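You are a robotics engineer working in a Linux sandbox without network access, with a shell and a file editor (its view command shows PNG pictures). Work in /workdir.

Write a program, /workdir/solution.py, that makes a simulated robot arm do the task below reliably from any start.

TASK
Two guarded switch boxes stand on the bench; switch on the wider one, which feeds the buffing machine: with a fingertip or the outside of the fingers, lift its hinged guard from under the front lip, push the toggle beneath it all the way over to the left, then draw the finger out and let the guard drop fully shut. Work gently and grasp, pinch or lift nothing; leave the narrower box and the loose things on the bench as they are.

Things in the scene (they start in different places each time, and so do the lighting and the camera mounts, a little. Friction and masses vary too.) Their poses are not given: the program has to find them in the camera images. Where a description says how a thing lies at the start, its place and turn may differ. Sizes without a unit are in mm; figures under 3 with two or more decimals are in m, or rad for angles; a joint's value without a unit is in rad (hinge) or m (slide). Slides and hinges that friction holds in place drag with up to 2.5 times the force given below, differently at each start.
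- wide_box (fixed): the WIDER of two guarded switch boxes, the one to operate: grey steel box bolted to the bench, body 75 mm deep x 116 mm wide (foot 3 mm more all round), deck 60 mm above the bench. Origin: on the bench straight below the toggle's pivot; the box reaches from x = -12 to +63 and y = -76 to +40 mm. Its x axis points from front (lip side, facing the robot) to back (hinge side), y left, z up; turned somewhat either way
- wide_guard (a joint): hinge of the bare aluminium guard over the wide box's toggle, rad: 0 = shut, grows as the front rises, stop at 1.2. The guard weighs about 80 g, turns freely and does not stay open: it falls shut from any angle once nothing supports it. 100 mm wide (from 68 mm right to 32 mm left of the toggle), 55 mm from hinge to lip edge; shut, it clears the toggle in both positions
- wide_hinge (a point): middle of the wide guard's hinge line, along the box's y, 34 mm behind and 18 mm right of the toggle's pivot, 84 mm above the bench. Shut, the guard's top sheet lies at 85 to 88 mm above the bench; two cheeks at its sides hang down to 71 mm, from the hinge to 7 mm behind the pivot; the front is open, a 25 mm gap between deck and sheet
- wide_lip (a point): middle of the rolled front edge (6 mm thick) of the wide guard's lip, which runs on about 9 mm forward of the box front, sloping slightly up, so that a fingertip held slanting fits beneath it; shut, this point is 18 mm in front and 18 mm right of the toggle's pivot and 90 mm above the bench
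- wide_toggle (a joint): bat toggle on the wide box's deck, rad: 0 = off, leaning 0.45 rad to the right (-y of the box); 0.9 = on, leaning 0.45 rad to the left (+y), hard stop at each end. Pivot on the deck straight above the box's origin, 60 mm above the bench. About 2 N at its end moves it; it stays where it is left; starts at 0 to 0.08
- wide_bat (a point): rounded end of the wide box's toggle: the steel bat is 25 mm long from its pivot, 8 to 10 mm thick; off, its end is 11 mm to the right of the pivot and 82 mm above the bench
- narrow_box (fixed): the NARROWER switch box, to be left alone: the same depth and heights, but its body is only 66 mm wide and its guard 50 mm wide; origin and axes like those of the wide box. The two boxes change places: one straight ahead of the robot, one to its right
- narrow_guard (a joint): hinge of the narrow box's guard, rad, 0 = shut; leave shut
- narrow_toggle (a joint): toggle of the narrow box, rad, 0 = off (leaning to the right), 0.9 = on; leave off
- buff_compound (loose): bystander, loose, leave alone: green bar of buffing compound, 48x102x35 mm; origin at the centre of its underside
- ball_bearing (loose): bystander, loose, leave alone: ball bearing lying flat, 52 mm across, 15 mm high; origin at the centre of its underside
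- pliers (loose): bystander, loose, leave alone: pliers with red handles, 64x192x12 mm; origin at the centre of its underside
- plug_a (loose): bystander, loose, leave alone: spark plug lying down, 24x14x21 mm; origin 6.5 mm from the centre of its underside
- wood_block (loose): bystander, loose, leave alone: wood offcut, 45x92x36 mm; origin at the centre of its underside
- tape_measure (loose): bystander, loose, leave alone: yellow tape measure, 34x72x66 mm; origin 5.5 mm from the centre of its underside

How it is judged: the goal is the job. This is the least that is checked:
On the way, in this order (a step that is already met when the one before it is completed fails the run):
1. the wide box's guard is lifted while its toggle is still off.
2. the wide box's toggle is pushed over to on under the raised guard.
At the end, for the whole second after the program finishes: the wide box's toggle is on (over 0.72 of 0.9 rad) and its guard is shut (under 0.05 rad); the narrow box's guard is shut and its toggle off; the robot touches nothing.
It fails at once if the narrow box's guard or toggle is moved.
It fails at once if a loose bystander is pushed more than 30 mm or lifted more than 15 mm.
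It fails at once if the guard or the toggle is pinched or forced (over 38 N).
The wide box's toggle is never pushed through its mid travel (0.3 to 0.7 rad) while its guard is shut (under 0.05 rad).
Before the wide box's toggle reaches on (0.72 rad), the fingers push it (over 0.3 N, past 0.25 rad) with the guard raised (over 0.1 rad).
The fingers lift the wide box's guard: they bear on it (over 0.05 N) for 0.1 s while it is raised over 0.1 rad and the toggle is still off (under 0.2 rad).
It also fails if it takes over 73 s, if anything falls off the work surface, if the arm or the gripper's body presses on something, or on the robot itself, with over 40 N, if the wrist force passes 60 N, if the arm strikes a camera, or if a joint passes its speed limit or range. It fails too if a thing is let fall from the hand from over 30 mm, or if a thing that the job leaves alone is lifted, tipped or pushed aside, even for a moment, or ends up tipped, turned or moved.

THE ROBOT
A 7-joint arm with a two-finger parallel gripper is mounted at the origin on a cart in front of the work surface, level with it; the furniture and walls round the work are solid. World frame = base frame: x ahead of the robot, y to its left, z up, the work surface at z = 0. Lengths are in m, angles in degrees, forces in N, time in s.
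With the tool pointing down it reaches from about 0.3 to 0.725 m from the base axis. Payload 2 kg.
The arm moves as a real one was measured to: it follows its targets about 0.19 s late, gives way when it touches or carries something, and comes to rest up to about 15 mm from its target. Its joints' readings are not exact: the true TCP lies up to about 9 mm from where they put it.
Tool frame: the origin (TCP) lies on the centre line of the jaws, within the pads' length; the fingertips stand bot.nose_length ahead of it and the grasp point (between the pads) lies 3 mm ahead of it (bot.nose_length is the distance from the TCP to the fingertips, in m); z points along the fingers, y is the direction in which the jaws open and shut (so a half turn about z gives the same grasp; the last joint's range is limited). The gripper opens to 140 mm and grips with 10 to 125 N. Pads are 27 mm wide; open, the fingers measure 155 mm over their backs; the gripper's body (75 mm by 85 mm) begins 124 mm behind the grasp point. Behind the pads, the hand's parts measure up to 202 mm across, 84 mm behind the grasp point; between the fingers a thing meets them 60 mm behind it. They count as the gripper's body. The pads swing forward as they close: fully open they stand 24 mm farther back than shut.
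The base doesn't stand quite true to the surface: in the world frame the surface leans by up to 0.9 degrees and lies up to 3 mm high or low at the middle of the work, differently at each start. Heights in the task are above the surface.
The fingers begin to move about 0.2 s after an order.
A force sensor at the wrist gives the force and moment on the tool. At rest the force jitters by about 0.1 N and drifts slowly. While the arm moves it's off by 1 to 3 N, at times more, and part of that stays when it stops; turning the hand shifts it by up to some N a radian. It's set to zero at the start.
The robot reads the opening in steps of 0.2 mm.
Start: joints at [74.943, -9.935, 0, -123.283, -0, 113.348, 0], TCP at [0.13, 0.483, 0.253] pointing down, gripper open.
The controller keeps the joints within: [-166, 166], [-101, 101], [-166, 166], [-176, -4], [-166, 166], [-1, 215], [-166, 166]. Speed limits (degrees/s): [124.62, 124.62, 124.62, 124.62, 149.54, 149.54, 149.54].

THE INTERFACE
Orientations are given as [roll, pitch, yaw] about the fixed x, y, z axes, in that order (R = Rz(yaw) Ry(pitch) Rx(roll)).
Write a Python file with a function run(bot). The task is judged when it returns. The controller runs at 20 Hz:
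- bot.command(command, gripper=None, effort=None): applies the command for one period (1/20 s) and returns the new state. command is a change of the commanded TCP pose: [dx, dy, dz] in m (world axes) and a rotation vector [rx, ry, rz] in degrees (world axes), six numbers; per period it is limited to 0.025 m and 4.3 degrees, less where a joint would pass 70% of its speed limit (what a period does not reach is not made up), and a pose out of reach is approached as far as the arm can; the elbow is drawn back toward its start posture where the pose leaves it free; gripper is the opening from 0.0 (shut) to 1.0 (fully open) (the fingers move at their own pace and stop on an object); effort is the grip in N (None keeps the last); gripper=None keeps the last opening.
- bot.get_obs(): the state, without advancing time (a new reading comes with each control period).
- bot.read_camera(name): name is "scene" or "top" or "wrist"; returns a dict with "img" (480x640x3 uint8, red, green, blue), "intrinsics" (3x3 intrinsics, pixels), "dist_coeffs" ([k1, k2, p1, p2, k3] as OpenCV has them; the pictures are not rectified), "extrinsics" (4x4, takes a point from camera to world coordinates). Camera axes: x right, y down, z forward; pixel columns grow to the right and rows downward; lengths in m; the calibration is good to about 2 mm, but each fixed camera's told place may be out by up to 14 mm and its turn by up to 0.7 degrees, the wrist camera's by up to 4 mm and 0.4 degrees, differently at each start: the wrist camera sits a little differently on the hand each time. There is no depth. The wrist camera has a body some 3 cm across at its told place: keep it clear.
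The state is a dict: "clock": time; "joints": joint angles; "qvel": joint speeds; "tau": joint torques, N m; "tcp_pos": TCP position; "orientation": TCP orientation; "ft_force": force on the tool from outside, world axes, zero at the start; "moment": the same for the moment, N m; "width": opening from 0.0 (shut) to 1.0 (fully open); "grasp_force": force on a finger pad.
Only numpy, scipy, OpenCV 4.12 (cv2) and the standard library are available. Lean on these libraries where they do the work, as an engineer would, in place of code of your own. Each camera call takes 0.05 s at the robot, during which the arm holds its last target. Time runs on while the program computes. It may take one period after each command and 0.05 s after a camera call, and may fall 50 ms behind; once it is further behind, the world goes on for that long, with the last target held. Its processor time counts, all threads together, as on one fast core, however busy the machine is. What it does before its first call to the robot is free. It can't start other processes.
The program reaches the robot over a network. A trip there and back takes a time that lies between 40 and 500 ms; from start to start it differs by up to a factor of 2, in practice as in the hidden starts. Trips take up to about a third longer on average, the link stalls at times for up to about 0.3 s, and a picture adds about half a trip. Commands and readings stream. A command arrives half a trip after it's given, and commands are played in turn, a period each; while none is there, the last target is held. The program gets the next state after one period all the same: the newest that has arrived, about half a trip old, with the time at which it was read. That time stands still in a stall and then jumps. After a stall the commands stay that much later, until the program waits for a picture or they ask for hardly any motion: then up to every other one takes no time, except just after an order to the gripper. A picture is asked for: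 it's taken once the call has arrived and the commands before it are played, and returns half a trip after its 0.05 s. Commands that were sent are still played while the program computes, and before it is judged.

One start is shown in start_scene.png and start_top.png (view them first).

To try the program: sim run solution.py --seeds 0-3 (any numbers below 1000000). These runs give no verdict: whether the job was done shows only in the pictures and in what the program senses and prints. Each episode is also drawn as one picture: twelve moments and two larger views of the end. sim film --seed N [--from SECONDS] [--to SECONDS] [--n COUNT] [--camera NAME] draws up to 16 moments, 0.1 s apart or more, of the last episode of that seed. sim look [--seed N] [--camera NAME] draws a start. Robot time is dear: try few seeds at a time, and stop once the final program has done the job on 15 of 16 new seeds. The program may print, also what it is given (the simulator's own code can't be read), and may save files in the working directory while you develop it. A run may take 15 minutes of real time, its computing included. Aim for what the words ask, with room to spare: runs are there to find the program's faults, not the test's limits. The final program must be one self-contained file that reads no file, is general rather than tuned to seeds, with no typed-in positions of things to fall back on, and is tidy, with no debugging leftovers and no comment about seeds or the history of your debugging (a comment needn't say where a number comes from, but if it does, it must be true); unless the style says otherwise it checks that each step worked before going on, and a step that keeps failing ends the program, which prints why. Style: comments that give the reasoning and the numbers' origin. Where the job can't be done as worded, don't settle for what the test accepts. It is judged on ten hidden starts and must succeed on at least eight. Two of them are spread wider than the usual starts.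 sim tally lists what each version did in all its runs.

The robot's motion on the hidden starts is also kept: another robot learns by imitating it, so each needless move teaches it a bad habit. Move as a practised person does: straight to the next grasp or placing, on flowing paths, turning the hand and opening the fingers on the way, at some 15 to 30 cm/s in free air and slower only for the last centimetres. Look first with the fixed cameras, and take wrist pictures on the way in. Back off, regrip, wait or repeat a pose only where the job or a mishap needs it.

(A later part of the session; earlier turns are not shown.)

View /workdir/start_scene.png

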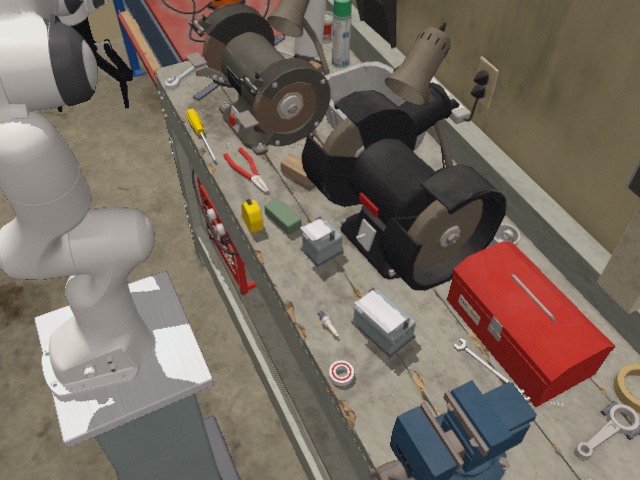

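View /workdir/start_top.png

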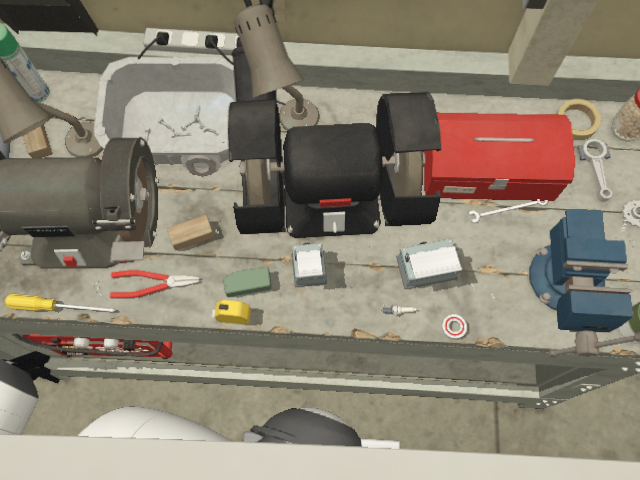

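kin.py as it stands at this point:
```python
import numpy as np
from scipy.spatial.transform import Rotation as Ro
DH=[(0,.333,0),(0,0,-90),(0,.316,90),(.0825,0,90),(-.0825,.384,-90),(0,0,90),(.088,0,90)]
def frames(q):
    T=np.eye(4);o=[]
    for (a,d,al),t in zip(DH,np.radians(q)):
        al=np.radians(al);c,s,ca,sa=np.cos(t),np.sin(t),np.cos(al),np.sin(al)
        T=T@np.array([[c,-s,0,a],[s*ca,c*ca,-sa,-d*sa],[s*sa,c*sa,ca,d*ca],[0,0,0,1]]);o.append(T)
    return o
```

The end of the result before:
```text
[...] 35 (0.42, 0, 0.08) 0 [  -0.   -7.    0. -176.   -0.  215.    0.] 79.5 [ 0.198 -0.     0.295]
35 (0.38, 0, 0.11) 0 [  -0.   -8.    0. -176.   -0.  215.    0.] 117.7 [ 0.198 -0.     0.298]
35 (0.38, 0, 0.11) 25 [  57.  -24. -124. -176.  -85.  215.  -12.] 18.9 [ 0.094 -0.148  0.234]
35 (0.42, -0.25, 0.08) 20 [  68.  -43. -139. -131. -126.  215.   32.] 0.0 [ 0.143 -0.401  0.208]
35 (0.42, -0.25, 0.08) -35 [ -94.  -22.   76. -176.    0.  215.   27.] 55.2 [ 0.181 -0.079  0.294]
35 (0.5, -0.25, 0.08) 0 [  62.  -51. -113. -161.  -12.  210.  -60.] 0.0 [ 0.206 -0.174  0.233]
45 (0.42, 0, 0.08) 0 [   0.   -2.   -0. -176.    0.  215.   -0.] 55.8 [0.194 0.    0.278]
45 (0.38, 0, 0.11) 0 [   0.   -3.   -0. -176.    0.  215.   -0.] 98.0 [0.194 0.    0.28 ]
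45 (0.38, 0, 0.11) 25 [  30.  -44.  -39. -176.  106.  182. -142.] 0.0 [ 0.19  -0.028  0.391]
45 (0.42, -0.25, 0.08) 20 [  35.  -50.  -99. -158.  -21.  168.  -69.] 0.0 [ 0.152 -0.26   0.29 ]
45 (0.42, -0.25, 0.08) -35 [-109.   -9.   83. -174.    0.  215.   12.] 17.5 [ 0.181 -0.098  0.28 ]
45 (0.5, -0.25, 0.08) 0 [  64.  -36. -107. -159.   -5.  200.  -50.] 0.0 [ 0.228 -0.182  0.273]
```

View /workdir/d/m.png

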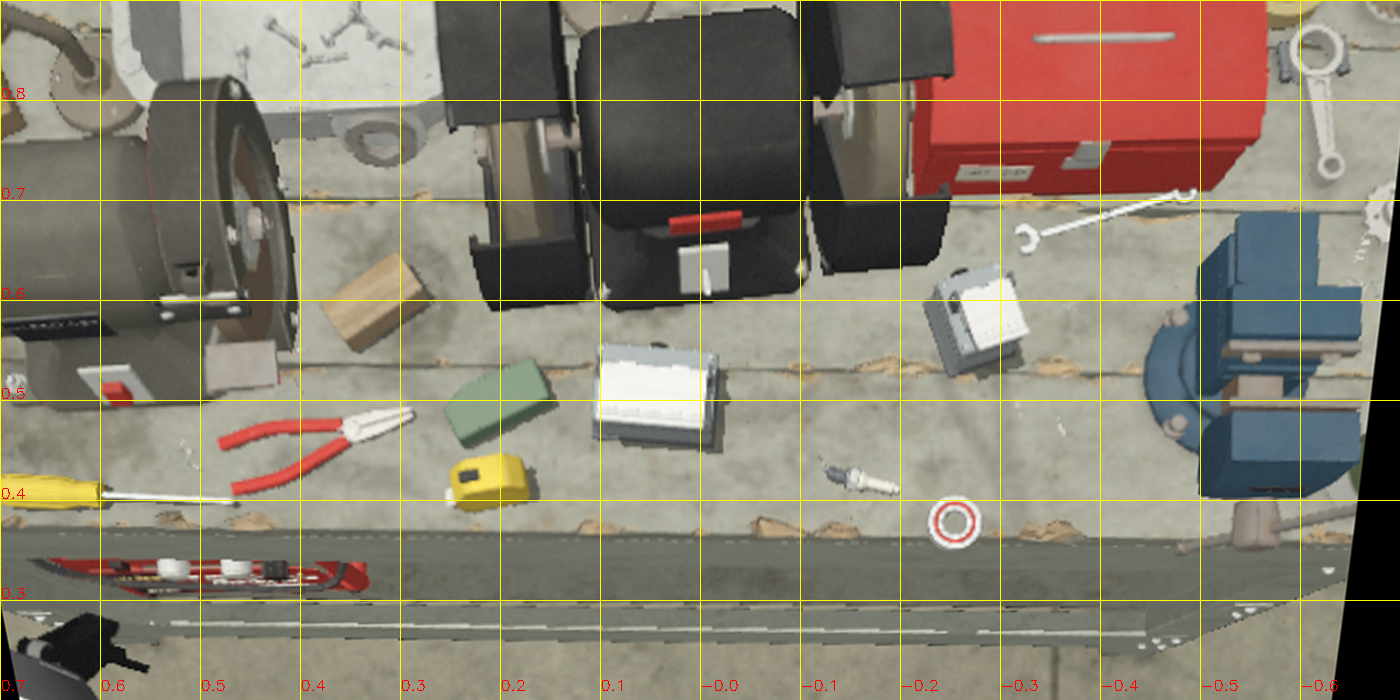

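```bash
cd /workdir; cat >> kin.py <<'E'
Q0=np.array([74.943,-9.935,0,-123.283,0,113.348,0])
LO=np.array([-166,-101,-166,-176,-166,-1,-166.]);HI=np.array([166,101,166,-4,166,215,166.])
def fk(q):
    F=frames(q);T=F[-1].copy();T[:3,3]+=T[:3,2]*.3289
    J=np.array([np.r_[np.cross(f[:3,2],T[:3,3]-f[:3,3]),f[:3,2]] for f in F]).T
    return T,J
def ik(q,p,R,n=30,g=.3):
    q=q.copy()
    for i in range(n):
        T,J=fk(q);e=np.r_[p-T[:3,3],(R*Ro.from_matrix(T[:3,:3]).inv()).as_rotvec()]
        Ji=J.T@np.linalg.inv(J@J.T+1e-5*np.eye(6))
        dq=np.degrees(Ji@e)+g*(np.eye(7)-np.linalg.pinv(J)@J)@(Q0-q)
        q+=dq*min(1,10/np.abs(dq).max())
    return q
def hand(yaw,t,s): return Ro.from_euler('ZYX',[yaw,-t,180+s],degrees=True)
E
cat > t2.py <<'E'
from kin import *
for p,yaw in (((.41,0,.08),0),((.41,0,.08),20),((.41,0,.08),-20),((.44,0,.08),0),((.48,-.27,.08),20),((.46,-.27,.08),-30)):
  for t,s in ((20,0),(30,0),(30,20),(30,-20),(30,30),(30,-30),(35,35),(35,-35)):
    R=hand(yaw,t,s);q=ik(np.array([37,-10,-37,-150,0,160,0.]),np.array(p)-R.apply([0,0,.022]),R,60)
    print(p,yaw,t,s,R.apply([0,0,1]).round(2),q.round(),'margin %.0f'%np.minimum(q-LO,HI-q).min())
E
python3 t2.py
```

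```text
(0.41, 0, 0.08) 0 20 0 [ 0.34 -0.   -0.94] [   9.  -29.  -15. -173.  -20.  165.   13.] margin 3
(0.41, 0, 0.08) 0 30 0 [ 0.5  -0.   -0.87] [   1.  -30.    2. -183.    8.  184.   -5.] margin -7
(0.41, 0, 0.08) 0 30 20 [ 0.47  0.34 -0.81] [  28.  -38.  -56. -178.    1.  173.  -33.] margin -2
(0.41, 0, 0.08) 0 30 -20 [ 0.47 -0.34 -0.81] [  32.  -28.  -23. -171.  -80.  144.   84.] margin 5
(0.41, 0, 0.08) 0 30 30 [ 0.43  0.5  -0.75] [  35.  -42.  -72. -172.    4.  163.  -46.] margin 4
(0.41, 0, 0.08) 0 30 -30 [ 0.43 -0.5  -0.75] [  40.  -19.  -17. -165.  -73.  133.   91.] margin 11
(0.41, 0, 0.08) 0 35 35 [ 0.47  0.57 -0.67] [  37.  -48.  -83. -171.    2.  161.  -54.] margin 5
(0.41, 0, 0.08) 0 35 -35 [ 0.47 -0.57 -0.67] [  45.  -14.  -16. -164.  -75.  127.  102.] margin 12
(0.41, 0, 0.08) 20 20 0 [ 0.32  0.12 -0.94] [  20.  -30.  -32. -172.  -18.  162.  -15.] margin 4
(0.41, 0, 0.08) 20 30 0 [ 0.47  0.17 -0.87] [  17.  -33.  -35. -181.   -9.  178.  -28.] margin -5
(0.41, 0, 0.08) 20 30 20 [ 0.32  0.48 -0.81] [  38.  -39.  -70. -167.   -2.  155.  -51.] margin 9
(0.41, 0, 0.08) 20 30 -20 [ 0.56 -0.16 -0.81] [ -18.  -31.   39. -186.   12.  190.   -5.] margin -10
(0.41, 0, 0.08) 20 30 30 [ 0.24  0.62 -0.75] [  49.  -42.  -84. -157.   -2.  144.  -56.] margin 19
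(0.41, 0, 0.08) 20 30 -30 [ 0.58 -0.32 -0.75] [  40.  -33.  -33. -175.  -98.  140.   81.] margin 1
(0.41, 0, 0.08) 20 35 35 [ 0.25  0.7  -0.67] [  52.  -49.  -92. -155.   -6.  141.  -61.] margin 21
(0.41, 0, 0.08) 20 35 -35 [ 0.64 -0.38 -0.67] [  45.  -30.  -30. -176. -103.  133.   95.] margin -0
(0.41, 0, 0.08) -20 20 0 [ 0.32 -0.12 -0.94] [   5.  -27.   -4. -171.  -28.  161.   46.] margin 5
(0.41, 0, 0.08) -20 30 0 [ 0.47 -0.17 -0.87] [ -17.  -33.   33. -181.    5.  178.   31.] margin -5
(0.41, 0, 0.08) -20 30 20 [ 0.56  0.16 -0.81] [  23.  -33.  -35. -186.   11.  190.  -10.] margin -10
(0.41, 0, 0.08) -20 30 -20 [ 0.32 -0.48 -0.81] [  35.  -18.  -15. -161.  -62.  134.   95.] margin 15
(0.41, 0, 0.08) -20 30 30 [ 0.58  0.32 -0.75] [  31.  -41.  -63. -184.    5.  185.  -25.] margin -8
(0.41, 0, 0.08) -20 30 -30 [ 0.24 -0.62 -0.75] [  46.   -8.  -18. -153.  -55.  123.   97.] margin 23
(0.41, 0, 0.08) -20 35 35 [ 0.64  0.38 -0.67] [  35.  -47.  -79. -185.   -0.  188.  -37.] margin -9
(0.41, 0, 0.08) -20 35 -35 [ 0.25 -0.7  -0.67] [  52.   -2.  -20. -150.  -56.  118.  105.] margin 26
(0.44, 0, 0.08) 0 20 0 [ 0.34 -0.   -0.94] [  13.  -22.  -19. -168.  -22.  166.   15.] margin 8
(0.44, 0, 0.08) 0 30 0 [ 0.5  -0.   -0.87] [   1.  -22.    2. -178.    9.  186.   -6.] margin -2
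(0.44, 0, 0.08) 0 30 20 [ 0.47  0.34 -0.81] [  38.  -35.  -63. -173.    2.  175.  -32.] margin 3
(0.44, 0, 0.08) 0 30 -20 [ 0.47 -0.34 -0.81] [  35.  -22.  -26. -165.  -81.  146.   85.] margin 11
(0.44, 0, 0.08) 0 30 30 [ 0.43  0.5  -0.75] [  45.  -41.  -77. -167.    4.  165.  -43.] margin 9
(0.44, 0, 0.08) 0 30 -30 [ 0.43 -0.5  -0.75] [  41.  -14.  -21. -161.  -75.  135.   90.] margin 15
(0.44, 0, 0.08) 0 35 35 [ 0.47  0.57 -0.67] [  47.  -48.  -87. -167.    0.  164.  -51.] margin 9
(0.44, 0, 0.08) 0 35 -35 [ 0.47 -0.57 -0.67] [  46.  -10.  -20. -160.  -77.  129.  101.] margin 16
(0.48, -0.27, 0.08) 20 20 0 [ 0.32  0.12 -0.94] [  56.  -31.  -94. -139.  -27.  149.  -40.] margin 37
(0.48, -0.27, 0.08) 20 30 0 [ 0.47  0.17 -0.87] [  49.  -38.  -95. -144.  -25.  158.  -48.] margin 32
(0.48, -0.27, 0.08) 20 30 20 [ 0.32  0.48 -0.81] [  61.  -59. -101. -121.  -28.  125.  -52.] margin 42
(0.48, -0.27, 0.08) 20 30 -20 [ 0.56 -0.16 -0.81] [  47.  -12.  -86. -161.  -14.  193.  -43.] margin 15
(0.48, -0.27, 0.08) 20 30 30 [ 0.24  0.62 -0.75] [  68.  -69. -102. -107.  -29.  109.  -52.] margin 32
(0.48, -0.27, 0.08) 20 30 -30 [ 0.58 -0.32 -0.75] [  45.  -53.  -90. -155. -124.  144.   40.] margin 21
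(0.48, -0.27, 0.08) 20 35 35 [ 0.25  0.7  -0.67] [  69.  -75. -102. -101.  -28.  104.  -57.] margin 26
(0.48, -0.27, 0.08) 20 35 -35 [ 0.64 -0.38 -0.67] [  44.  -58.  -93. -158. -139.  139.   51.] margin 18
(0.46, -0.27, 0.08) -30 20 0 [ 0.3  -0.17 -0.94] [  13.   -8.  -46. -152.  -18.  166.   12.] margin 24
(0.46, -0.27, 0.08) -30 30 0 [ 0.43 -0.25 -0.87] [ -27.   -6.   -3. -162.    1.  186.   -1.] margin 14
(0.46, -0.27, 0.08) -30 30 20 [ 0.58  0.06 -0.81] [  39.  -29.  -85. -157.    2.  176.  -28.] margin 19
(0.46, -0.27, 0.08) -30 30 -20 [ 0.24 -0.53 -0.81] [  23.   -6.  -47. -150.  -79.  152.   81.] margin 26
(0.46, -0.27, 0.08) -30 30 30 [ 0.62  0.22 -0.75] [  41.  -41.  -94. -152.   -2.  166.  -35.] margin 24
(0.46, -0.27, 0.08) -30 30 -30 [ 0.13 -0.65 -0.75] [  30.   -0.  -45. -146.  -73.  141.   85.] margin 30
(0.46, -0.27, 0.08) -30 35 35 [ 0.69  0.26 -0.67] [  40.  -50.  -98. -152.   -5.  166.  -42.] margin 24
(0.46, -0.27, 0.08) -30 35 -35 [ 0.12 -0.73 -0.67] [  34.    4.  -44. -146.  -77.  137.   96.] margin 30
```

```bash
cd /workdir; cat > vis.py <<'E'
import numpy as np, cv2
from scipy.spatial.transform import Rotation as Ro
def project(cam,pts):
    E=np.linalg.inv(cam['extrinsics']);pts=np.asarray(pts,float)
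    c=pts@E[:3,:3].T+E[:3,3];n=c[...,:2]/c[...,2:]
    k=cam['dist_coeffs'];r2=(n**2).sum(-1,keepdims=True)
    n=n*(1+k[0]*r2);K=cam['intrinsics']
    return n*[K[0,0],K[1,1]]+K[:2,2]
def find(cam,centre,half,yaws,step=.002,W=.100):
    g=cv2.GaussianBlur(cam['img'].min(2).astype('f4'),(0,0),.6)
    n=int(half/step);a=np.arange(-n,n+1)*step;X,Y=np.meshgrid(a,a,indexing='ij')
    hx,hy=.0275/step,W/2/step;res=[]
    for yaw in yaws:
        R=Ro.from_euler('z',yaw,degrees=True).as_matrix()
        P=np.stack([X,Y,0*X],-1)@R.T+[*centre,.088]
        im=cv2.remap(g,project(cam,P).astype('f4'),None,cv2.INTER_LINEAR)
        def strip(dx,dy,lx,ly):
            b=cv2.blur(im,(int(ly)|1,int(lx)|1));return np.roll(b,(-round(dx),-round(dy)),(0,1))
        d=.004/step;w=.004/step
        s=[strip(k*(hx-d),0,w,1.7*hy)-strip(k*(hx+d),0,w,1.7*hy) for k in(-1,1)]+[strip(0,k*(hy-d),1.5*hx,w)-strip(0,k*(hy+d),1.5*hx,w) for k in (-1,1)]
        m=cv2.blur(im,(int(1.7*hy)|1,int(1.5*hx)|1));sd=np.sqrt(np.maximum(cv2.blur(im*im,(int(1.7*hy)|1,int(1.5*hx)|1))-m*m,0))
        S=np.prod(np.maximum(s,0),0)**.25-sd
        i=np.unravel_index(S.argmax(),S.shape);res.append((S[i],yaw,P[i]))
    return max(res,key=lambda r:r[0])
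E
cat > t3.py <<'E'
from vis import *
import pickle,glob,time
d=pickle.load(open(sorted(glob.glob('d/g_*'))[0],'rb'));c=d['top']
for f in ['start_top.png']+['pics/look_%d.png'%i for i in range(2,8)]:
    c['img']=cv2.imread(f)[...,::-1];t=time.time()
    print(f,find(c,(.5,-.12),.33,range(-48,49,3)),time.time()-t)
E
python3 t3.py
cat > ex1.py <<'E'
import sys; sys.path.insert(0,'/workdir')
import numpy as np, cv2, pickle, time
from scipy.spatial.transform import Rotation as Ro, Slerp
exec(open('/workdir/vis.py').read())
def hand(yaw,t,s): return Ro.from_euler('ZYX',[yaw,-t,180+s],degrees=True)
def run(bot):
    o=bot.get_obs();L=[];pics=[]
    st=dict(p=o['tcp_pos'].copy(),R=Ro.from_euler('xyz',o['orientation'],degrees=True))
    def cmd(p,R,g=None):
        o=bot.command(np.r_[p-st['p'],(R*st['R'].inv()).as_rotvec(degrees=True)],gripper=g);st.update(p=p,R=R);L.append((p,R.as_quat(),o))
    def pic(n): c=bot.read_camera(n);pics.append((n,c,bot.get_obs(),len(L)));return c
    def mv(p,R,T,g=None,polar=False):
        p0=st['p'];S=Slerp([0,1],Ro.concatenate([st['R'],R]));n=int(T*20)
        for i in range(1,n+1):
            u=i/n;u=u*u*(3-2*u);q=p0+(p-p0)*u
            if polar:
                a0,a1=np.arctan2(p0[1],p0[0]),np.arctan2(p[1],p[0]);r=np.hypot(*p0[:2])*(1-u)+np.hypot(*p[:2])*u;a=a0+(a1-a0)*u;q[:2]=r*np.cos(a),r*np.sin(a)
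            cmd(q,S(u),g)
    def wait(n):
        for i in range(n): cmd(st['p'],st['R'])
    top=pic('top');pic('wrist')
    sc,yaw,c=find(top,(.5,-.12),.33,range(-48,49,3));print(sc,yaw,c)
    B=Ro.from_euler('z',yaw,degrees=True);O=c-B.apply([.0065,-.018,.088])
    R=hand(yaw,27,-22)
    def P(x,y,z): return O+B.apply([x,y,z])-R.apply([0,0,.022])
    mv(P(-.03,-.02,.16),R,3.5,0.,True);pic('wrist');wait(20);pic('wrist');pic('top');pic('scene')
    mv(P(-.06,-.035,.12),R,1);wait(20);pic('wrist')
    mv(P(-.06,-.0,.12),R,1);wait(20);pic('wrist')
    mv(P(-.06,-.0,.14),R,1);wait(20);pic('wrist')
    pickle.dump(dict(L=L,pics=pics,O=O,yaw=yaw),open('/workdir/d/e_%d.pkl'%(time.time()*1000),'wb'))
E
sim run ex1.py --seeds 0-1
```

```text
start_top.png (np.float32(72.50944), 12, array([ 0.49132392, -0.21385481,  0.088     ])) 0.9420244693756104
pics/look_2.png (np.float32(70.8469), -3, array([ 0.49934649, -0.01782577,  0.088     ])) 0.7477188110351562
pics/look_3.png (np.float32(67.815605), 12, array([ 0.49552951, -0.20478216,  0.088     ])) 0.6370639801025391
pics/look_4.png (np.float32(63.85816), 3, array([0.4463428, 0.1395475, 0.088    ])) 0.6301393508911133
pics/look_5.png (np.float32(77.37046), 3, array([ 0.48135417, -0.29922146,  0.088     ])) 0.6589419841766357
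pics/look_6.png (np.float32(61.742283), -12, array([ 0.48767623, -0.10102305,  0.088     ])) 0.6538257598876953
pics/look_7.png (np.float32(82.14299), 21, array([ 0.57374611, -0.21165976,  0.088     ])) 0.6455702781677246
seed 0: ran (17.21 s, 0.43 s of it while the program computed)
  peaks (forces smoothed over 0.04 s; joint_speed as a share of its limit): {'wrist_N': 0.8, 'joint_speed': 0.2}
  printed:
    79.426575 -6 [0.47914178 0.04508463 0.088     ]
seed 1: ran (17.67 s, 0.62 s of it while the program computed)
  peaks (forces smoothed over 0.04 s; joint_speed as a share of its limit): {'wrist_N': 1.07, 'joint_speed': 0.31}
  printed:
    65.34513 9 [ 0.52575342 -0.26981576  0.088     ]
seed 0 drawn, picture: /workdir/pics/film_4_0.png
seed 1 drawn, picture: /workdir/pics/film_4_1.png
2 run
```

```bash
cd /workdir; cat > t4.py <<'E'
import pickle,glob,cv2,numpy as np
from kin import *
np.set_printoptions(linewidth=200,suppress=True,precision=1)
ims=[]
for f in sorted(glob.glob('d/e_*')):
    d=pickle.load(open(f,'rb'));print(f,d['yaw'])
    w=[p for p in d['pics'] if p[0]=='wrist'];ims.append([p[1]['img'][...,::-1] for p in w])
    for p in d['pics']: print(p[0],p[2]['clock'],p[3],p[1]['extrinsics'][:3,3]*1000,p[2]['tcp_pos']*1000)
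    q=Q0.copy()
    for i,(p,R,o) in enumerate(d['L']):
        q=ik(q,p,Ro.from_quat(R),3,.02)
        if i%5==4: print(i,'%.2f'%o['clock'],p*1000,(o['tcp_pos']-p)*1000,(Ro.from_euler('xyz',o['orientation'],degrees=True)*Ro.from_quat(R).inv()).as_rotvec(degrees=True),o['ft_force'],'%.2f'%o['width'],o['joints'].round(),q.round())
cv2.imwrite('d/m.png',np.vstack([np.hstack([a[2],a[3],a[4]]) for a in ims]))
E
python3 t4.py
```

View /workdir/d/m.png

View /workdir/pics/film_4_0.png

```text
d/e_1799217025265.pkl -6
top 0.3667 0 [  75.6   -4.4 1408.3] [130.1 483.3 254.1]
wrist 0.9 0 [122.4 414.9 456. ] [130.1 483.3 254.1]
wrist 5.4417 70 [301.3 141.8 321. ] [435.9  56.4 176.5]
wrist 7.0083 90 [301.4 139.2 318.7] [438.4  55.2 178.2]
top 7.5083 90 [  75.6   -4.4 1408.3] [438.5  55.  178.2]
scene 8.0667 90 [  80.9 -860.2 1173. ] [438.5  55.  178.2]
wrist 10.6583 130 [269.3 127.9 279.2] [404.8  44.6 137. ]
wrist 13.2083 170 [268.5 154.1 278.3] [409.5  74.2 139.6]
wrist 15.75 210 [272.2 159.9 292.1] [412.8  80.2 153. ]
4 1.60 [138.1 480.1 253. ] [-8.   3.2  1.1] [0.  0.5 1.2] [-0.1  0.2 -0.3] 1.00 [  75.  -10.   -0. -123.   -0.  113.   -0.] [  75.  -10.   -0. -124.   -1.  114.    1.]
9 1.83 [160.2 470.5 249.9] [-30.1  12.8   4.2] [0.2 2.1 4.6] [-0.1 -0.1 -0.2] 1.00 [  75.  -10.   -0. -123.    0.  113.   -0.] [  73.  -11.   -1. -125.   -2.  115.    3.]
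14 2.08 [193.  453.8 245.1] [-59.   28.4   9. ] [0.4 4.5 9.3] [-0.4  0.2 -0.7] 0.66 [  75.  -10.   -0. -123.   -0.  113.    0.] [  71.  -12.   -2. -127.   -5.  116.    7.]
19 2.32 [232.6 429.1 239. ] [-78.8  46.   13.7] [ 0.3  6.6 13.2] [-0.1  0.9  0.8] 0.23 [  74.  -10.   -1. -123.   -1.  113.    2.] [  69.  -13.   -3. -129.   -9.  118.   12.]
24 2.59 [275.  396.2 231.9] [-84.6  62.4  13.9] [-0.2  7.9 15.4] [ 0.2  0.  -0.2] 0.00 [  71.  -10.   -2. -125.   -4.  114.    5.] [  65.  -15.   -4. -132.  -13.  119.   18.]
29 2.84 [316.3 355.5 224.2] [-90.9  82.4  15.7] [-0.1  9.4 18.3] [ 1.5 -0.5 -0.1] 0.00 [  69.  -11.   -2. -127.   -7.  116.    9.] [  61.  -16.   -5. -136.  -18.  121.   24.]
34 3.11 [353.3 308.7 216.1] [-87.3 100.1  17.7] [-0.1 10.  19.7] [3.  0.5 0.1] 0.00 [  66.  -12.   -3. -129.  -11.  117.   15.] [  57.  -18.   -5. -139.  -24.  123.   32.]
39 3.36 [383.7 258.4 208. ] [-73.8 110.5  17.6] [-0.1 10.3 20.1] [ 3.1 -2.3 -0.2] 0.00 [  61.  -14.   -4. -133.  -16.  119.   21.] [  52.  -20.   -6. -143.  -29.  125.   40.]
44 3.61 [406.2 207.5 200.3] [-57.7 115.3  17.1] [-0.2 10.3 19.7] [ 3.7 -1.7 -1.1] 0.00 [  57.  -15.   -4. -136.  -21.  122.   28.] [  48.  -21.   -6. -146.  -34.  127.   47.]
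49 3.84 [421.1 159.6 193.2] [-42.3 116.3  16.4] [-0.2 10.2 19.1] [ 5.  -2.8  1.1] 0.00 [  52.  -17.   -4. -140.  -26.  123.   35.] [  43.  -22.   -7. -149.  -39.  128.   55.]
54 4.05 [429.4 117.8 187.1] [-29.2 114.9  15.7] [-0.2 10.  18.5] [ 5.1 -3.9  1.2] 0.00 [  47.  -18.   -4. -143.  -30.  125.   41.] [  39.  -23.   -7. -152.  -44.  129.   61.]
59 4.31 [433.1  85.  182.4] [-13.9  95.4  12.4] [-0.2  8.7 15.2] [ 5.2 -4.6  0.9] 0.00 [  42.  -20.   -4. -146.  -35.  127.   49.] [  36.  -24.   -8. -154.  -47.  129.   66.]
64 4.53 [434.2  63.7 179.3] [-5.  75.5  9.3] [-0.2  7.3 12. ] [ 5.6 -4.7  1.1] 0.00 [  38.  -21.   -4. -149.  -39.  128.   55.] [  34.  -24.   -8. -155.  -49.  130.   70.]
69 4.82 [434.3  56.1 178.2] [ 0.6 40.9  4.2] [-0.3  4.8  6.4] [ 5.3 -6.4  1.8] 0.00 [  33.  -22.   -3. -151.  -42.  129.   61.] [  34.  -25.   -8. -155.  -50.  130.   71.]
74 5.67 [434.3  56.1 178.2] [ 1.6  0.6 -1.2] [-0.5  1.6 -0.3] [ 5.2 -6.8  2.6] 0.00 [  26.  -23.   -1. -154.  -46.  131.   67.] [  34.  -25.   -8. -155.  -50.  130.   71.]
79 5.94 [434.3  56.1 178.2] [ 1.6  0.7 -1.2] [-0.5  1.5 -0.3] [ 5.  -6.8  2.3] 0.00 [  26.  -23.   -1. -154.  -46.  131.   67.] [  34.  -25.   -9. -155.  -50.  130.   71.]
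84 6.21 [434.3  56.1 178.2] [ 2.3  0.4 -0.8] [-0.6  1.3 -0.3] [ 4.9 -6.9  2.3] 0.00 [  26.  -23.   -0. -154.  -46.  131.   67.] [  34.  -25.   -9. -155.  -50.  130.   71.]
89 6.43 [434.3  56.1 178.2] [ 2.9 -0.  -0.5] [-0.7  1.2 -0.3] [ 4.9 -6.8  2.5] 0.00 [  25.  -23.    1. -154.  -46.  131.   67.] [  34.  -25.   -9. -155.  -50.  130.   71.]
94 8.30 [429.4  54.2 171.9] [9.1 0.8 6.3] [-1.   0.9 -0.2] [ 5.  -6.5  2.3] 0.00 [  23.  -23.    2. -154.  -46.  131.   67.] [  34.  -25.   -9. -157.  -51.  130.   72.]
99 8.53 [418.6  50.2 158.2] [19.9  4.9 20. ] [-1.   0.9 -0.2] [ 4.8 -6.4  2.6] 0.00 [  23.  -23.    2. -154.  -46.  132.   67.] [  34.  -25.   -8. -159.  -52.  132.   74.]
104 8.82 [407.8  46.1 144.4] [27.   8.3 28.4] [-0.9  1.1 -0. ] [ 5.  -6.4  2.2] 0.00 [  23.  -23.    3. -155.  -46.  132.   68.] [  33.  -26.   -8. -162.  -54.  133.   76.]
109 9.06 [402.9  44.3 138.2] [20.5  7.9 20.5] [-0.5  1.5 -0.2] [ 4.3 -7.1  2.6] 0.00 [  22.  -23.    3. -158.  -46.  134.   69.] [  33.  -26.   -8. -163.  -55.  134.   77.]
114 9.30 [402.9  44.3 138.2] [9.1 4.  6.5] [-0.5  1.7 -0.3] [ 4.9 -7.1  2.2] 0.00 [  21.  -24.    4. -160.  -47.  135.   70.] [  33.  -26.   -8. -163.  -54.  134.   77.]
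119 9.56 [402.9  44.3 138.2] [ 1.5  0.9 -2. ] [-0.5  1.7 -0.4] [ 5.  -6.8  2.3] 0.00 [  20.  -24.    5. -162.  -47.  137.   71.] [  33.  -26.   -8. -163.  -54.  134.   77.]
124 9.79 [402.9  44.3 138.2] [ 1.1  0.6 -1.8] [-0.5  1.6 -0.4] [ 4.8 -6.8  2.5] 0.00 [  20.  -24.    5. -162.  -47.  137.   71.] [  33.  -26.   -8. -163.  -54.  134.   77.]
129 10.07 [402.9  44.3 138.2] [ 1.6  0.5 -1.4] [-0.5  1.5 -0.3] [ 4.9 -7.2  2.8] 0.00 [  20.  -24.    5. -162.  -47.  137.   71.] [  33.  -26.   -8. -163.  -54.  134.   77.]
134 10.92 [403.5  49.7 138.2] [ 1.4 -5.1 -1.2] [-0.6  1.4 -0.3] [ 5.  -7.   2.7] 0.00 [  19.  -24.    5. -162.  -47.  137.   71.] [  33.  -25.   -8. -162.  -54.  133.   77.]
139 11.13 [404.7  61.7 138.2] [  0.2 -17.1  -1.2] [-0.6  1.4 -0.3] [ 5.1 -7.3  2.5] 0.00 [  19.  -24.    5. -162.  -47.  137.   71.] [  34.  -24.   -7. -161.  -53.  133.   78.]
144 11.42 [406.   73.7 138.2] [ -1.3 -26.   -0.8] [-0.7  1.2 -0.1] [ 4.8 -7.6  2.2] 0.00 [  19.  -24.    6. -162.  -47.  137.   72.] [  35.  -22.   -6. -160.  -52.  132.   79.]
149 11.67 [406.5  79.1 138.2] [ -1.7 -23.8   0.7] [-0.8  0.4  0.4] [ 4.6 -7.3  2.8] 0.00 [  19.  -24.    7. -162.  -47.  137.   73.] [  36.  -22.   -6. -159.  -52.  132.   79.]
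154 11.89 [406.5  79.1 138.2] [  0.8 -14.3   3.1] [-0.7 -0.2  0.7] [ 5.4 -7.4  2.4] 0.00 [  19.  -24.    9. -161.  -47.  137.   74.] [  36.  -22.   -6. -159.  -52.  132.   79.]
159 12.16 [406.5  79.1 138.2] [ 2.7 -5.7  2.4] [-0.4 -0.3  0.9] [ 4.9 -6.3  2.5] 0.00 [  20.  -23.    9. -160.  -47.  137.   74.] [  37.  -22.   -7. -159.  -52.  132.   79.]
164 12.32 [406.5  79.1 138.2] [ 3.  -5.   1.7] [-0.4 -0.2  0.9] [ 4.8 -6.5  2.6] 0.00 [  20.  -23.   10. -160.  -47.  137.   74.] [  37.  -22.   -7. -159.  -52.  132.   79.]
169 12.63 [406.5  79.1 138.2] [ 3.  -5.   1.5] [-0.4 -0.2  0.9] [ 4.7 -6.6  3.1] 0.00 [  20.  -23.   10. -160.  -47.  137.   74.] [  37.  -22.   -7. -159.  -52.  132.   79.]
174 13.43 [406.5  79.1 141.3] [ 3.  -4.9 -1.6] [-0.4 -0.2  0.9] [ 4.9 -6.7  2.7] 0.00 [  20.  -23.   10. -160.  -47.  137.   74.] [  37.  -22.   -7. -159.  -52.  131.   79.]
179 13.70 [406.5  79.1 148.2] [ 3.  -4.9 -8.5] [-0.4 -0.2  0.9] [ 5.  -6.7  2.6] 0.00 [  20.  -23.   10. -160.  -47.  137.   74.] [  37.  -23.   -7. -159.  -51.  130.   78.]
184 13.91 [406.5  79.1 155. ] [  3.4  -4.1 -14.8] [-0.2 -0.2  0.7] [ 4.7 -6.8  3. ] 0.00 [  20.  -23.   10. -160.  -46.  137.   74.] [  37.  -24.   -7. -158.  -50.  129.   77.]
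189 14.15 [406.5  79.1 158.2] [  5.   -0.9 -15.7] [ 0.3 -0.4  0.4] [ 4.6 -6.2  2.7] 0.00 [  20.  -23.   10. -160.  -46.  137.   74.] [  37.  -25.   -6. -158.  -50.  129.   76.]
194 14.44 [406.5  79.1 158.2] [  6.1   0.8 -10.2] [ 0.5 -0.4  0. ] [ 5.  -6.8  2.3] 0.00 [  20.  -23.   10. -159.  -45.  136.   74.] [  37.  -25.   -6. -158.  -49.  129.   76.]
199 14.68 [406.5  79.1 158.2] [ 6.5  1.  -5.8] [ 0.5 -0.6  0. ] [ 4.8 -6.7  2.6] 0.00 [  20.  -24.   10. -159.  -44.  135.   73.] [  37.  -25.   -6. -158.  -49.  129.   76.]
204 14.94 [406.5  79.1 158.2] [ 6.5  1.  -5. ] [ 0.5 -0.6  0. ] [ 4.8 -7.1  2.5] 0.00 [  20.  -24.   10. -159.  -44.  135.   73.] [  37.  -25.   -6. -158.  -49.  129.   76.]
209 15.20 [406.5  79.1 158.2] [ 6.5  1.1 -5.1] [ 0.5 -0.6  0. ] [ 4.7 -7.1  2.6] 0.00 [  20.  -24.   10. -159.  -44.  135.   73.] [  37.  -25.   -6. -158.  -49.  129.   76.]
d/e_1799217025979.pkl 9
top 0.375 0 [  82.5    0.9 1400. ] [130.  483.3 254.1]
wrist 0.825 0 [122.4 414.9 456. ] [130.  483.3 254.1]
wrist 5.5917 70 [ 331.3 -223.7  323.2] [ 481.  -273.7  180.8]
wrist 7.1917 90 [ 328.  -228.   321.8] [ 481.8 -272.2  180.8]
top 7.775 90 [  82.5    0.9 1400. ] [ 481.6 -272.4  180.7]
scene 8.2917 90 [ 114.8 -828.7 1178. ] [ 481.6 -272.4  180.7]
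wrist 10.8917 130 [ 301.8 -248.2  280.7] [ 455.7 -291.   139.3]
wrist 13.575 170 [ 299.  -216.2  276.7] [ 453.  -256.7  134.7]
wrist 16.2167 210 [ 298.8 -216.9  295.1] [ 456.2 -259.7  157.7]
4 1.71 [143.  480.4 253. ] [-13.    2.9   1.1] [-0.   0.5  1. ] [ 0.   0.  -0.1] 1.00 [  75.  -10.   -0. -123.   -0.  113.   -0.] [  74.  -10.   -1. -123.   -1.  114.    0.]
9 2.02 [179.1 470.4 249.9] [-49.   12.9   4.2] [-0.1  2.   3.8] [-0.2  0.2  0.1] 1.00 [  75.  -10.   -0. -123.   -0.  113.   -0.] [  72.  -10.   -2. -124.   -2.  115.    0.]
14 2.27 [232.9 449.7 245.1] [-95.3  31.5   9. ] [-0.2  4.3  7.3] [-0.2  0.4  0.2] 0.60 [  75.  -10.   -1. -123.   -0.  113.    0.] [  70.  -10.   -5. -125.   -5.  117.    1.]
19 2.49 [298.3 414.3 239. ] [-131.    57.8   15. ] [-0.5  6.3 10.4] [-0.5  0.8  0. ] 0.20 [  73.  -10.   -2. -123.   -1.  113.   -0.] [  66.  -11.   -8. -127.   -9.  120.    1.]
24 2.72 [367.4 361.1 231.9] [-153.1   95.8   19.3] [-0.5  7.9 13.3] [-0.6 -0.5  0.7] 0.00 [  70.  -10.   -4. -124.   -4.  115.   -0.] [  61.  -12.  -11. -130.  -14.  124.    2.]
29 3.01 [432.1 289.8 224.2] [-141.   131.1   18.2] [-0.6  8.4 14.4] [-2.3  0.3  0.1] 0.00 [  66.  -10.   -7. -126.   -8.  118.    0.] [  56.  -14.  -16. -134.  -19.  129.    3.]
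34 3.23 [484.8 203.2 216.1] [-127.9  174.2   17.7] [-0.9  9.4 16.2] [-0.9  0.5 -1. ] 0.00 [  61.  -10.  -10. -128.  -11.  122.    0.] [  49.  -16.  -20. -138.  -25.  134.    5.]
39 3.52 [520.1 107.1 208. ] [-85.3 192.4  15.8] [-1.   9.3 15.6] [-3.5 -1.2  0.3] 0.00 [  53.  -11.  -13. -131.  -16.  127.    1.] [  42.  -17.  -25. -142.  -32.  141.    6.]
44 3.71 [536.    9.2 200.3] [-61.9 232.   18.4] [-1.1 10.3 17.6] [-2.9  0.2 -0. ] 0.00 [  48.  -12.  -15. -134.  -20.  131.    1.] [  34.  -19.  -29. -146.  -38.  147.    8.]
49 4.01 [534.5 -82.3 193.2] [ -9.8 209.2  15.7] [-1.1  9.1 15.2] [-4.1  0.5 -1. ] 0.00 [  38.  -14.  -19. -139.  -26.  139.    3.] [  26.  -20.  -34. -149.  -45.  154.   10.]
54 4.25 [ 520.7 -160.4  187.1] [ 23.7 189.3  14. ] [-1.   8.4 13.7] [-4.2 -1.4 -0.5] 0.00 [  29.  -15.  -22. -143.  -32.  146.    3.] [  18.  -20.  -37. -151.  -51.  160.   11.]
59 4.52 [ 501.9 -220.   182.4] [ 43.1 147.8  11. ] [-0.9  7.  11. ] [-4.2  0.3  0.5] 0.00 [  19.  -16.  -25. -147.  -37.  153.    4.] [  12.  -19.  -41. -153.  -55.  165.   12.]
64 4.76 [ 486.  -257.6  179.3] [ 45.7 106.6   8.1] [-0.7  5.5  8.3] [-5.1 -0.8 -0.3] 0.00 [  10.  -16.  -26. -150.  -41.  160.    4.] [   8.  -18.  -42. -153.  -57.  169.   12.]
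69 4.99 [ 479.6 -270.8  178.2] [32.8 60.9  6.1] [-0.4  3.4  4.6] [-6.9 -0.3  0.2] 0.00 [   2.  -16.  -27. -152.  -43.  165.    4.] [   6.  -18.  -43. -153.  -57.  170.   11.]
74 5.83 [ 479.6 -270.8  178.2] [ 1.8 -2.   2.3] [-0.2  0.5 -0.6] [-6.7  1.1 -0.5] 0.00 [  -9.  -16.  -26. -154.  -44.  172.    2.] [   5.  -18.  -42. -153.  -57.  170.   11.]
79 6.08 [ 479.6 -270.8  178.2] [ 2.1 -1.8  2.5] [-0.2  0.5 -0.6] [-6.6  0.9 -0.5] 0.00 [  -9.  -15.  -26. -154.  -44.  172.    2.] [   5.  -18.  -42. -154.  -57.  170.   11.]
84 6.35 [ 479.6 -270.8  178.2] [ 2.4 -1.7  2.9] [-0.3  0.5 -0.5] [-6.9  1.  -0.9] 0.00 [ -11.  -15.  -24. -155.  -43.  173.    1.] [   4.  -18.  -41. -154.  -56.  171.   11.]
89 6.60 [ 479.6 -270.8  178.2] [ 2.4 -1.6  2.8] [-0.3  0.5 -0.5] [-6.7  1.3 -0.7] 0.00 [ -13.  -15.  -22. -155.  -41.  173.   -0.] [   4.  -18.  -41. -154.  -56.  171.   10.]
94 8.54 [ 475.3 -273.9  171.9] [6.2 1.4 8.8] [-0.2  0.6 -0.5] [-6.9  1.2 -0.6] 0.00 [ -17.  -15.  -18. -155.  -37.  174.   -3.] [   3.  -17.  -41. -154.  -57.  172.   11.]
99 8.80 [ 465.9 -280.6  158.2] [15.6  8.2 22.5] [-0.2  0.6 -0.5] [-6.9  1.2 -0.7] 0.00 [ -17.  -15.  -18. -155.  -37.  174.   -3.] [   0.  -14.  -41. -155.  -60.  176.   12.]
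104 9.06 [ 456.6 -287.3  144.4] [22.3 13.1 32.2] [-0.2  0.4 -0.4] [-6.1  1.1 -0.6] 0.00 [ -19.  -15.  -16. -156.  -36.  175.   -4.] [  -3.  -12.  -41. -155.  -64.  179.   15.]
109 9.28 [ 452.3 -290.3  138.2] [18.3 10.4 26.8] [-0.2  0.4 -0.4] [-6.3  1.5 -0.5] 0.00 [ -22.  -13.  -15. -157.  -36.  178.   -5.] [  -4.  -10.  -41. -155.  -67.  181.   17.]
114 9.57 [ 452.3 -290.3  138.2] [ 7.   2.7 10.1] [-0.1  0.4 -0.4] [-6.6  1.2 -0.4] 0.00 [ -27.  -11.  -12. -159.  -36.  182.   -7.] [  -4.  -10.  -41. -155.  -67.  181.   17.]
119 9.75 [ 452.3 -290.3  138.2] [ 2.6 -0.5  3. ] [-0.   0.5 -0.4] [-6.9  1.  -0.4] 0.00 [ -29.  -10.  -11. -159.  -35.  183.   -8.] [  -4.  -11.  -41. -155.  -67.  181.   17.]
124 10.03 [ 452.3 -290.3  138.2] [ 2.7 -1.1  1.5] [ 0.   0.6 -0.4] [-6.7  1.1 -0.7] 0.00 [ -30.  -10.   -9. -159.  -33.  184.   -9.] [  -4.  -11.  -41. -155.  -67.  181.   17.]
129 10.29 [ 452.3 -290.3  138.2] [ 3.3 -0.8  1.5] [ 0.   0.6 -0.4] [-6.4  1.  -0.6] 0.00 [ -31.  -10.   -9. -159.  -32.  184.  -11.] [  -3.  -11.  -42. -155.  -67.  181.   17.]
134 11.16 [ 451.4 -284.9  138.2] [ 4.2 -6.1  1. ] [ 0.1  0.6 -0.3] [-6.5  1.2 -0.9] 0.00 [ -31.  -10.   -7. -160.  -28.  184.  -14.] [  -4.  -11.  -41. -155.  -69.  180.   19.]
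139 11.40 [ 449.6 -273.   138.2] [  6.1 -18.    1. ] [ 0.1  0.6 -0.3] [-6.5  1.  -0.5] 0.00 [ -31.  -10.   -7. -160.  -28.  184.  -14.] [  -4.  -13.  -40. -156.  -73.  179.   24.]
144 11.66 [ 447.7 -261.2  138.2] [  8.8 -25.9  -0.4] [ 0.2  0.6 -0.2] [-6.7  0.6 -0.5] 0.00 [ -33.  -10.   -5. -160.  -27.  184.  -14.] [  -3.  -14.  -40. -157.  -76.  178.   27.]
149 11.88 [ 446.8 -255.7  138.2] [ 10.2 -24.   -3.3] [0.3 0.8 0.1] [-6.9  0.8 -0.4] 0.00 [ -35.  -10.   -2. -161.  -26.  185.  -14.] [  -1.  -15.  -41. -157.  -78.  176.   29.]
154 12.17 [ 446.8 -255.7  138.2] [  9.  -10.2  -4.9] [0.1 1.  0.8] [-6.6  1.3 -1. ] 0.00 [ -38.  -11.    3. -162.  -25.  185.  -14.] [   1.  -16.  -43. -157.  -79.  176.   30.]
159 12.42 [ 446.8 -255.7  138.2] [ 6.9 -2.3 -4.1] [-0.  1.  1.] [-6.7  0.8 -0.2] 0.00 [ -39.  -12.    5. -163.  -24.  185.  -14.] [   2.  -16.  -44. -157.  -80.  175.   30.]
164 12.66 [ 446.8 -255.7  138.2] [ 5.8 -1.5 -3.4] [-0.   0.9  0.8] [-6.9  1.1 -0.3] 0.00 [ -40.  -13.    6. -163.  -24.  185.  -14.] [   4.  -16.  -46. -157.  -80.  175.   30.]
169 12.90 [ 446.8 -255.7  138.2] [ 5.8 -1.5 -3.3] [0.1 0.9 0.6] [-6.4  1.3 -0.3] 0.00 [ -40.  -13.    6. -163.  -24.  185.  -14.] [   5.  -17.  -47. -157.  -81.  174.   31.]
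174 13.84 [ 446.8 -255.7  141.3] [ 6.2 -0.9 -6.6] [0.4 0.7 0.2] [-6.7  1.  -0.7] 0.00 [ -40.  -13.    6. -163.  -23.  185.  -14.] [   6.  -18.  -48. -157.  -79.  173.   29.]
179 14.07 [ 446.8 -255.7  148.2] [  6.2  -1.  -13.4] [0.4 0.7 0.2] [-6.5  1.4 -0.4] 0.00 [ -40.  -13.    6. -163.  -23.  185.  -14.] [   7.  -20.  -48. -157.  -77.  171.   26.]
184 14.29 [ 446.8 -255.7  155. ] [  6.5  -1.7 -18.9] [0.4 0.5 0. ] [-6.5  1.6 -0.4] 0.00 [ -40.  -13.    6. -163.  -23.  185.  -14.] [   7.  -22.  -47. -158.  -74.  170.   24.]
189 14.57 [ 446.8 -255.7  158.2] [  8.7  -3.3 -15. ] [ 0.2 -0.2 -0.1] [-7.1  1.2 -1. ] 0.00 [ -38.  -14.    5. -163.  -22.  185.  -14.] [   6.  -22.  -47. -158.  -73.  169.   22.]
194 14.78 [ 446.8 -255.7  158.2] [10.3 -3.5 -7.9] [ 0.  -0.7 -0. ] [-6.5  0.8 -0.7] 0.00 [ -37.  -14.    3. -163.  -21.  184.  -15.] [   6.  -22.  -46. -158.  -72.  170.   22.]
199 15.08 [ 446.8 -255.7  158.2] [10.3 -3.2 -1.1] [-0.1 -0.8 -0. ] [-6.7  0.7 -0.5] 0.00 [ -35.  -16.    2. -163.  -20.  183.  -16.] [   5.  -22.  -46. -158.  -72.  170.   22.]
204 15.32 [ 446.8 -255.7  158.2] [10.2 -3.1 -0.1] [-0.1 -0.8 -0. ] [-6.6  1.2 -1. ] 0.00 [ -35.  -16.    2. -164.  -20.  183.  -16.] [   4.  -22.  -45. -158.  -72.  170.   22.]
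209 15.53 [ 446.8 -255.7  158.2] [ 9.8 -3.3 -0.4] [-0.1 -0.8 -0. ] [-6.7  1.  -1. ] 0.00 [ -35.  -16.    2. -164.  -20.  183.  -16.] [   4.  -22.  -45. -158.  -71.  170.   22.]
```

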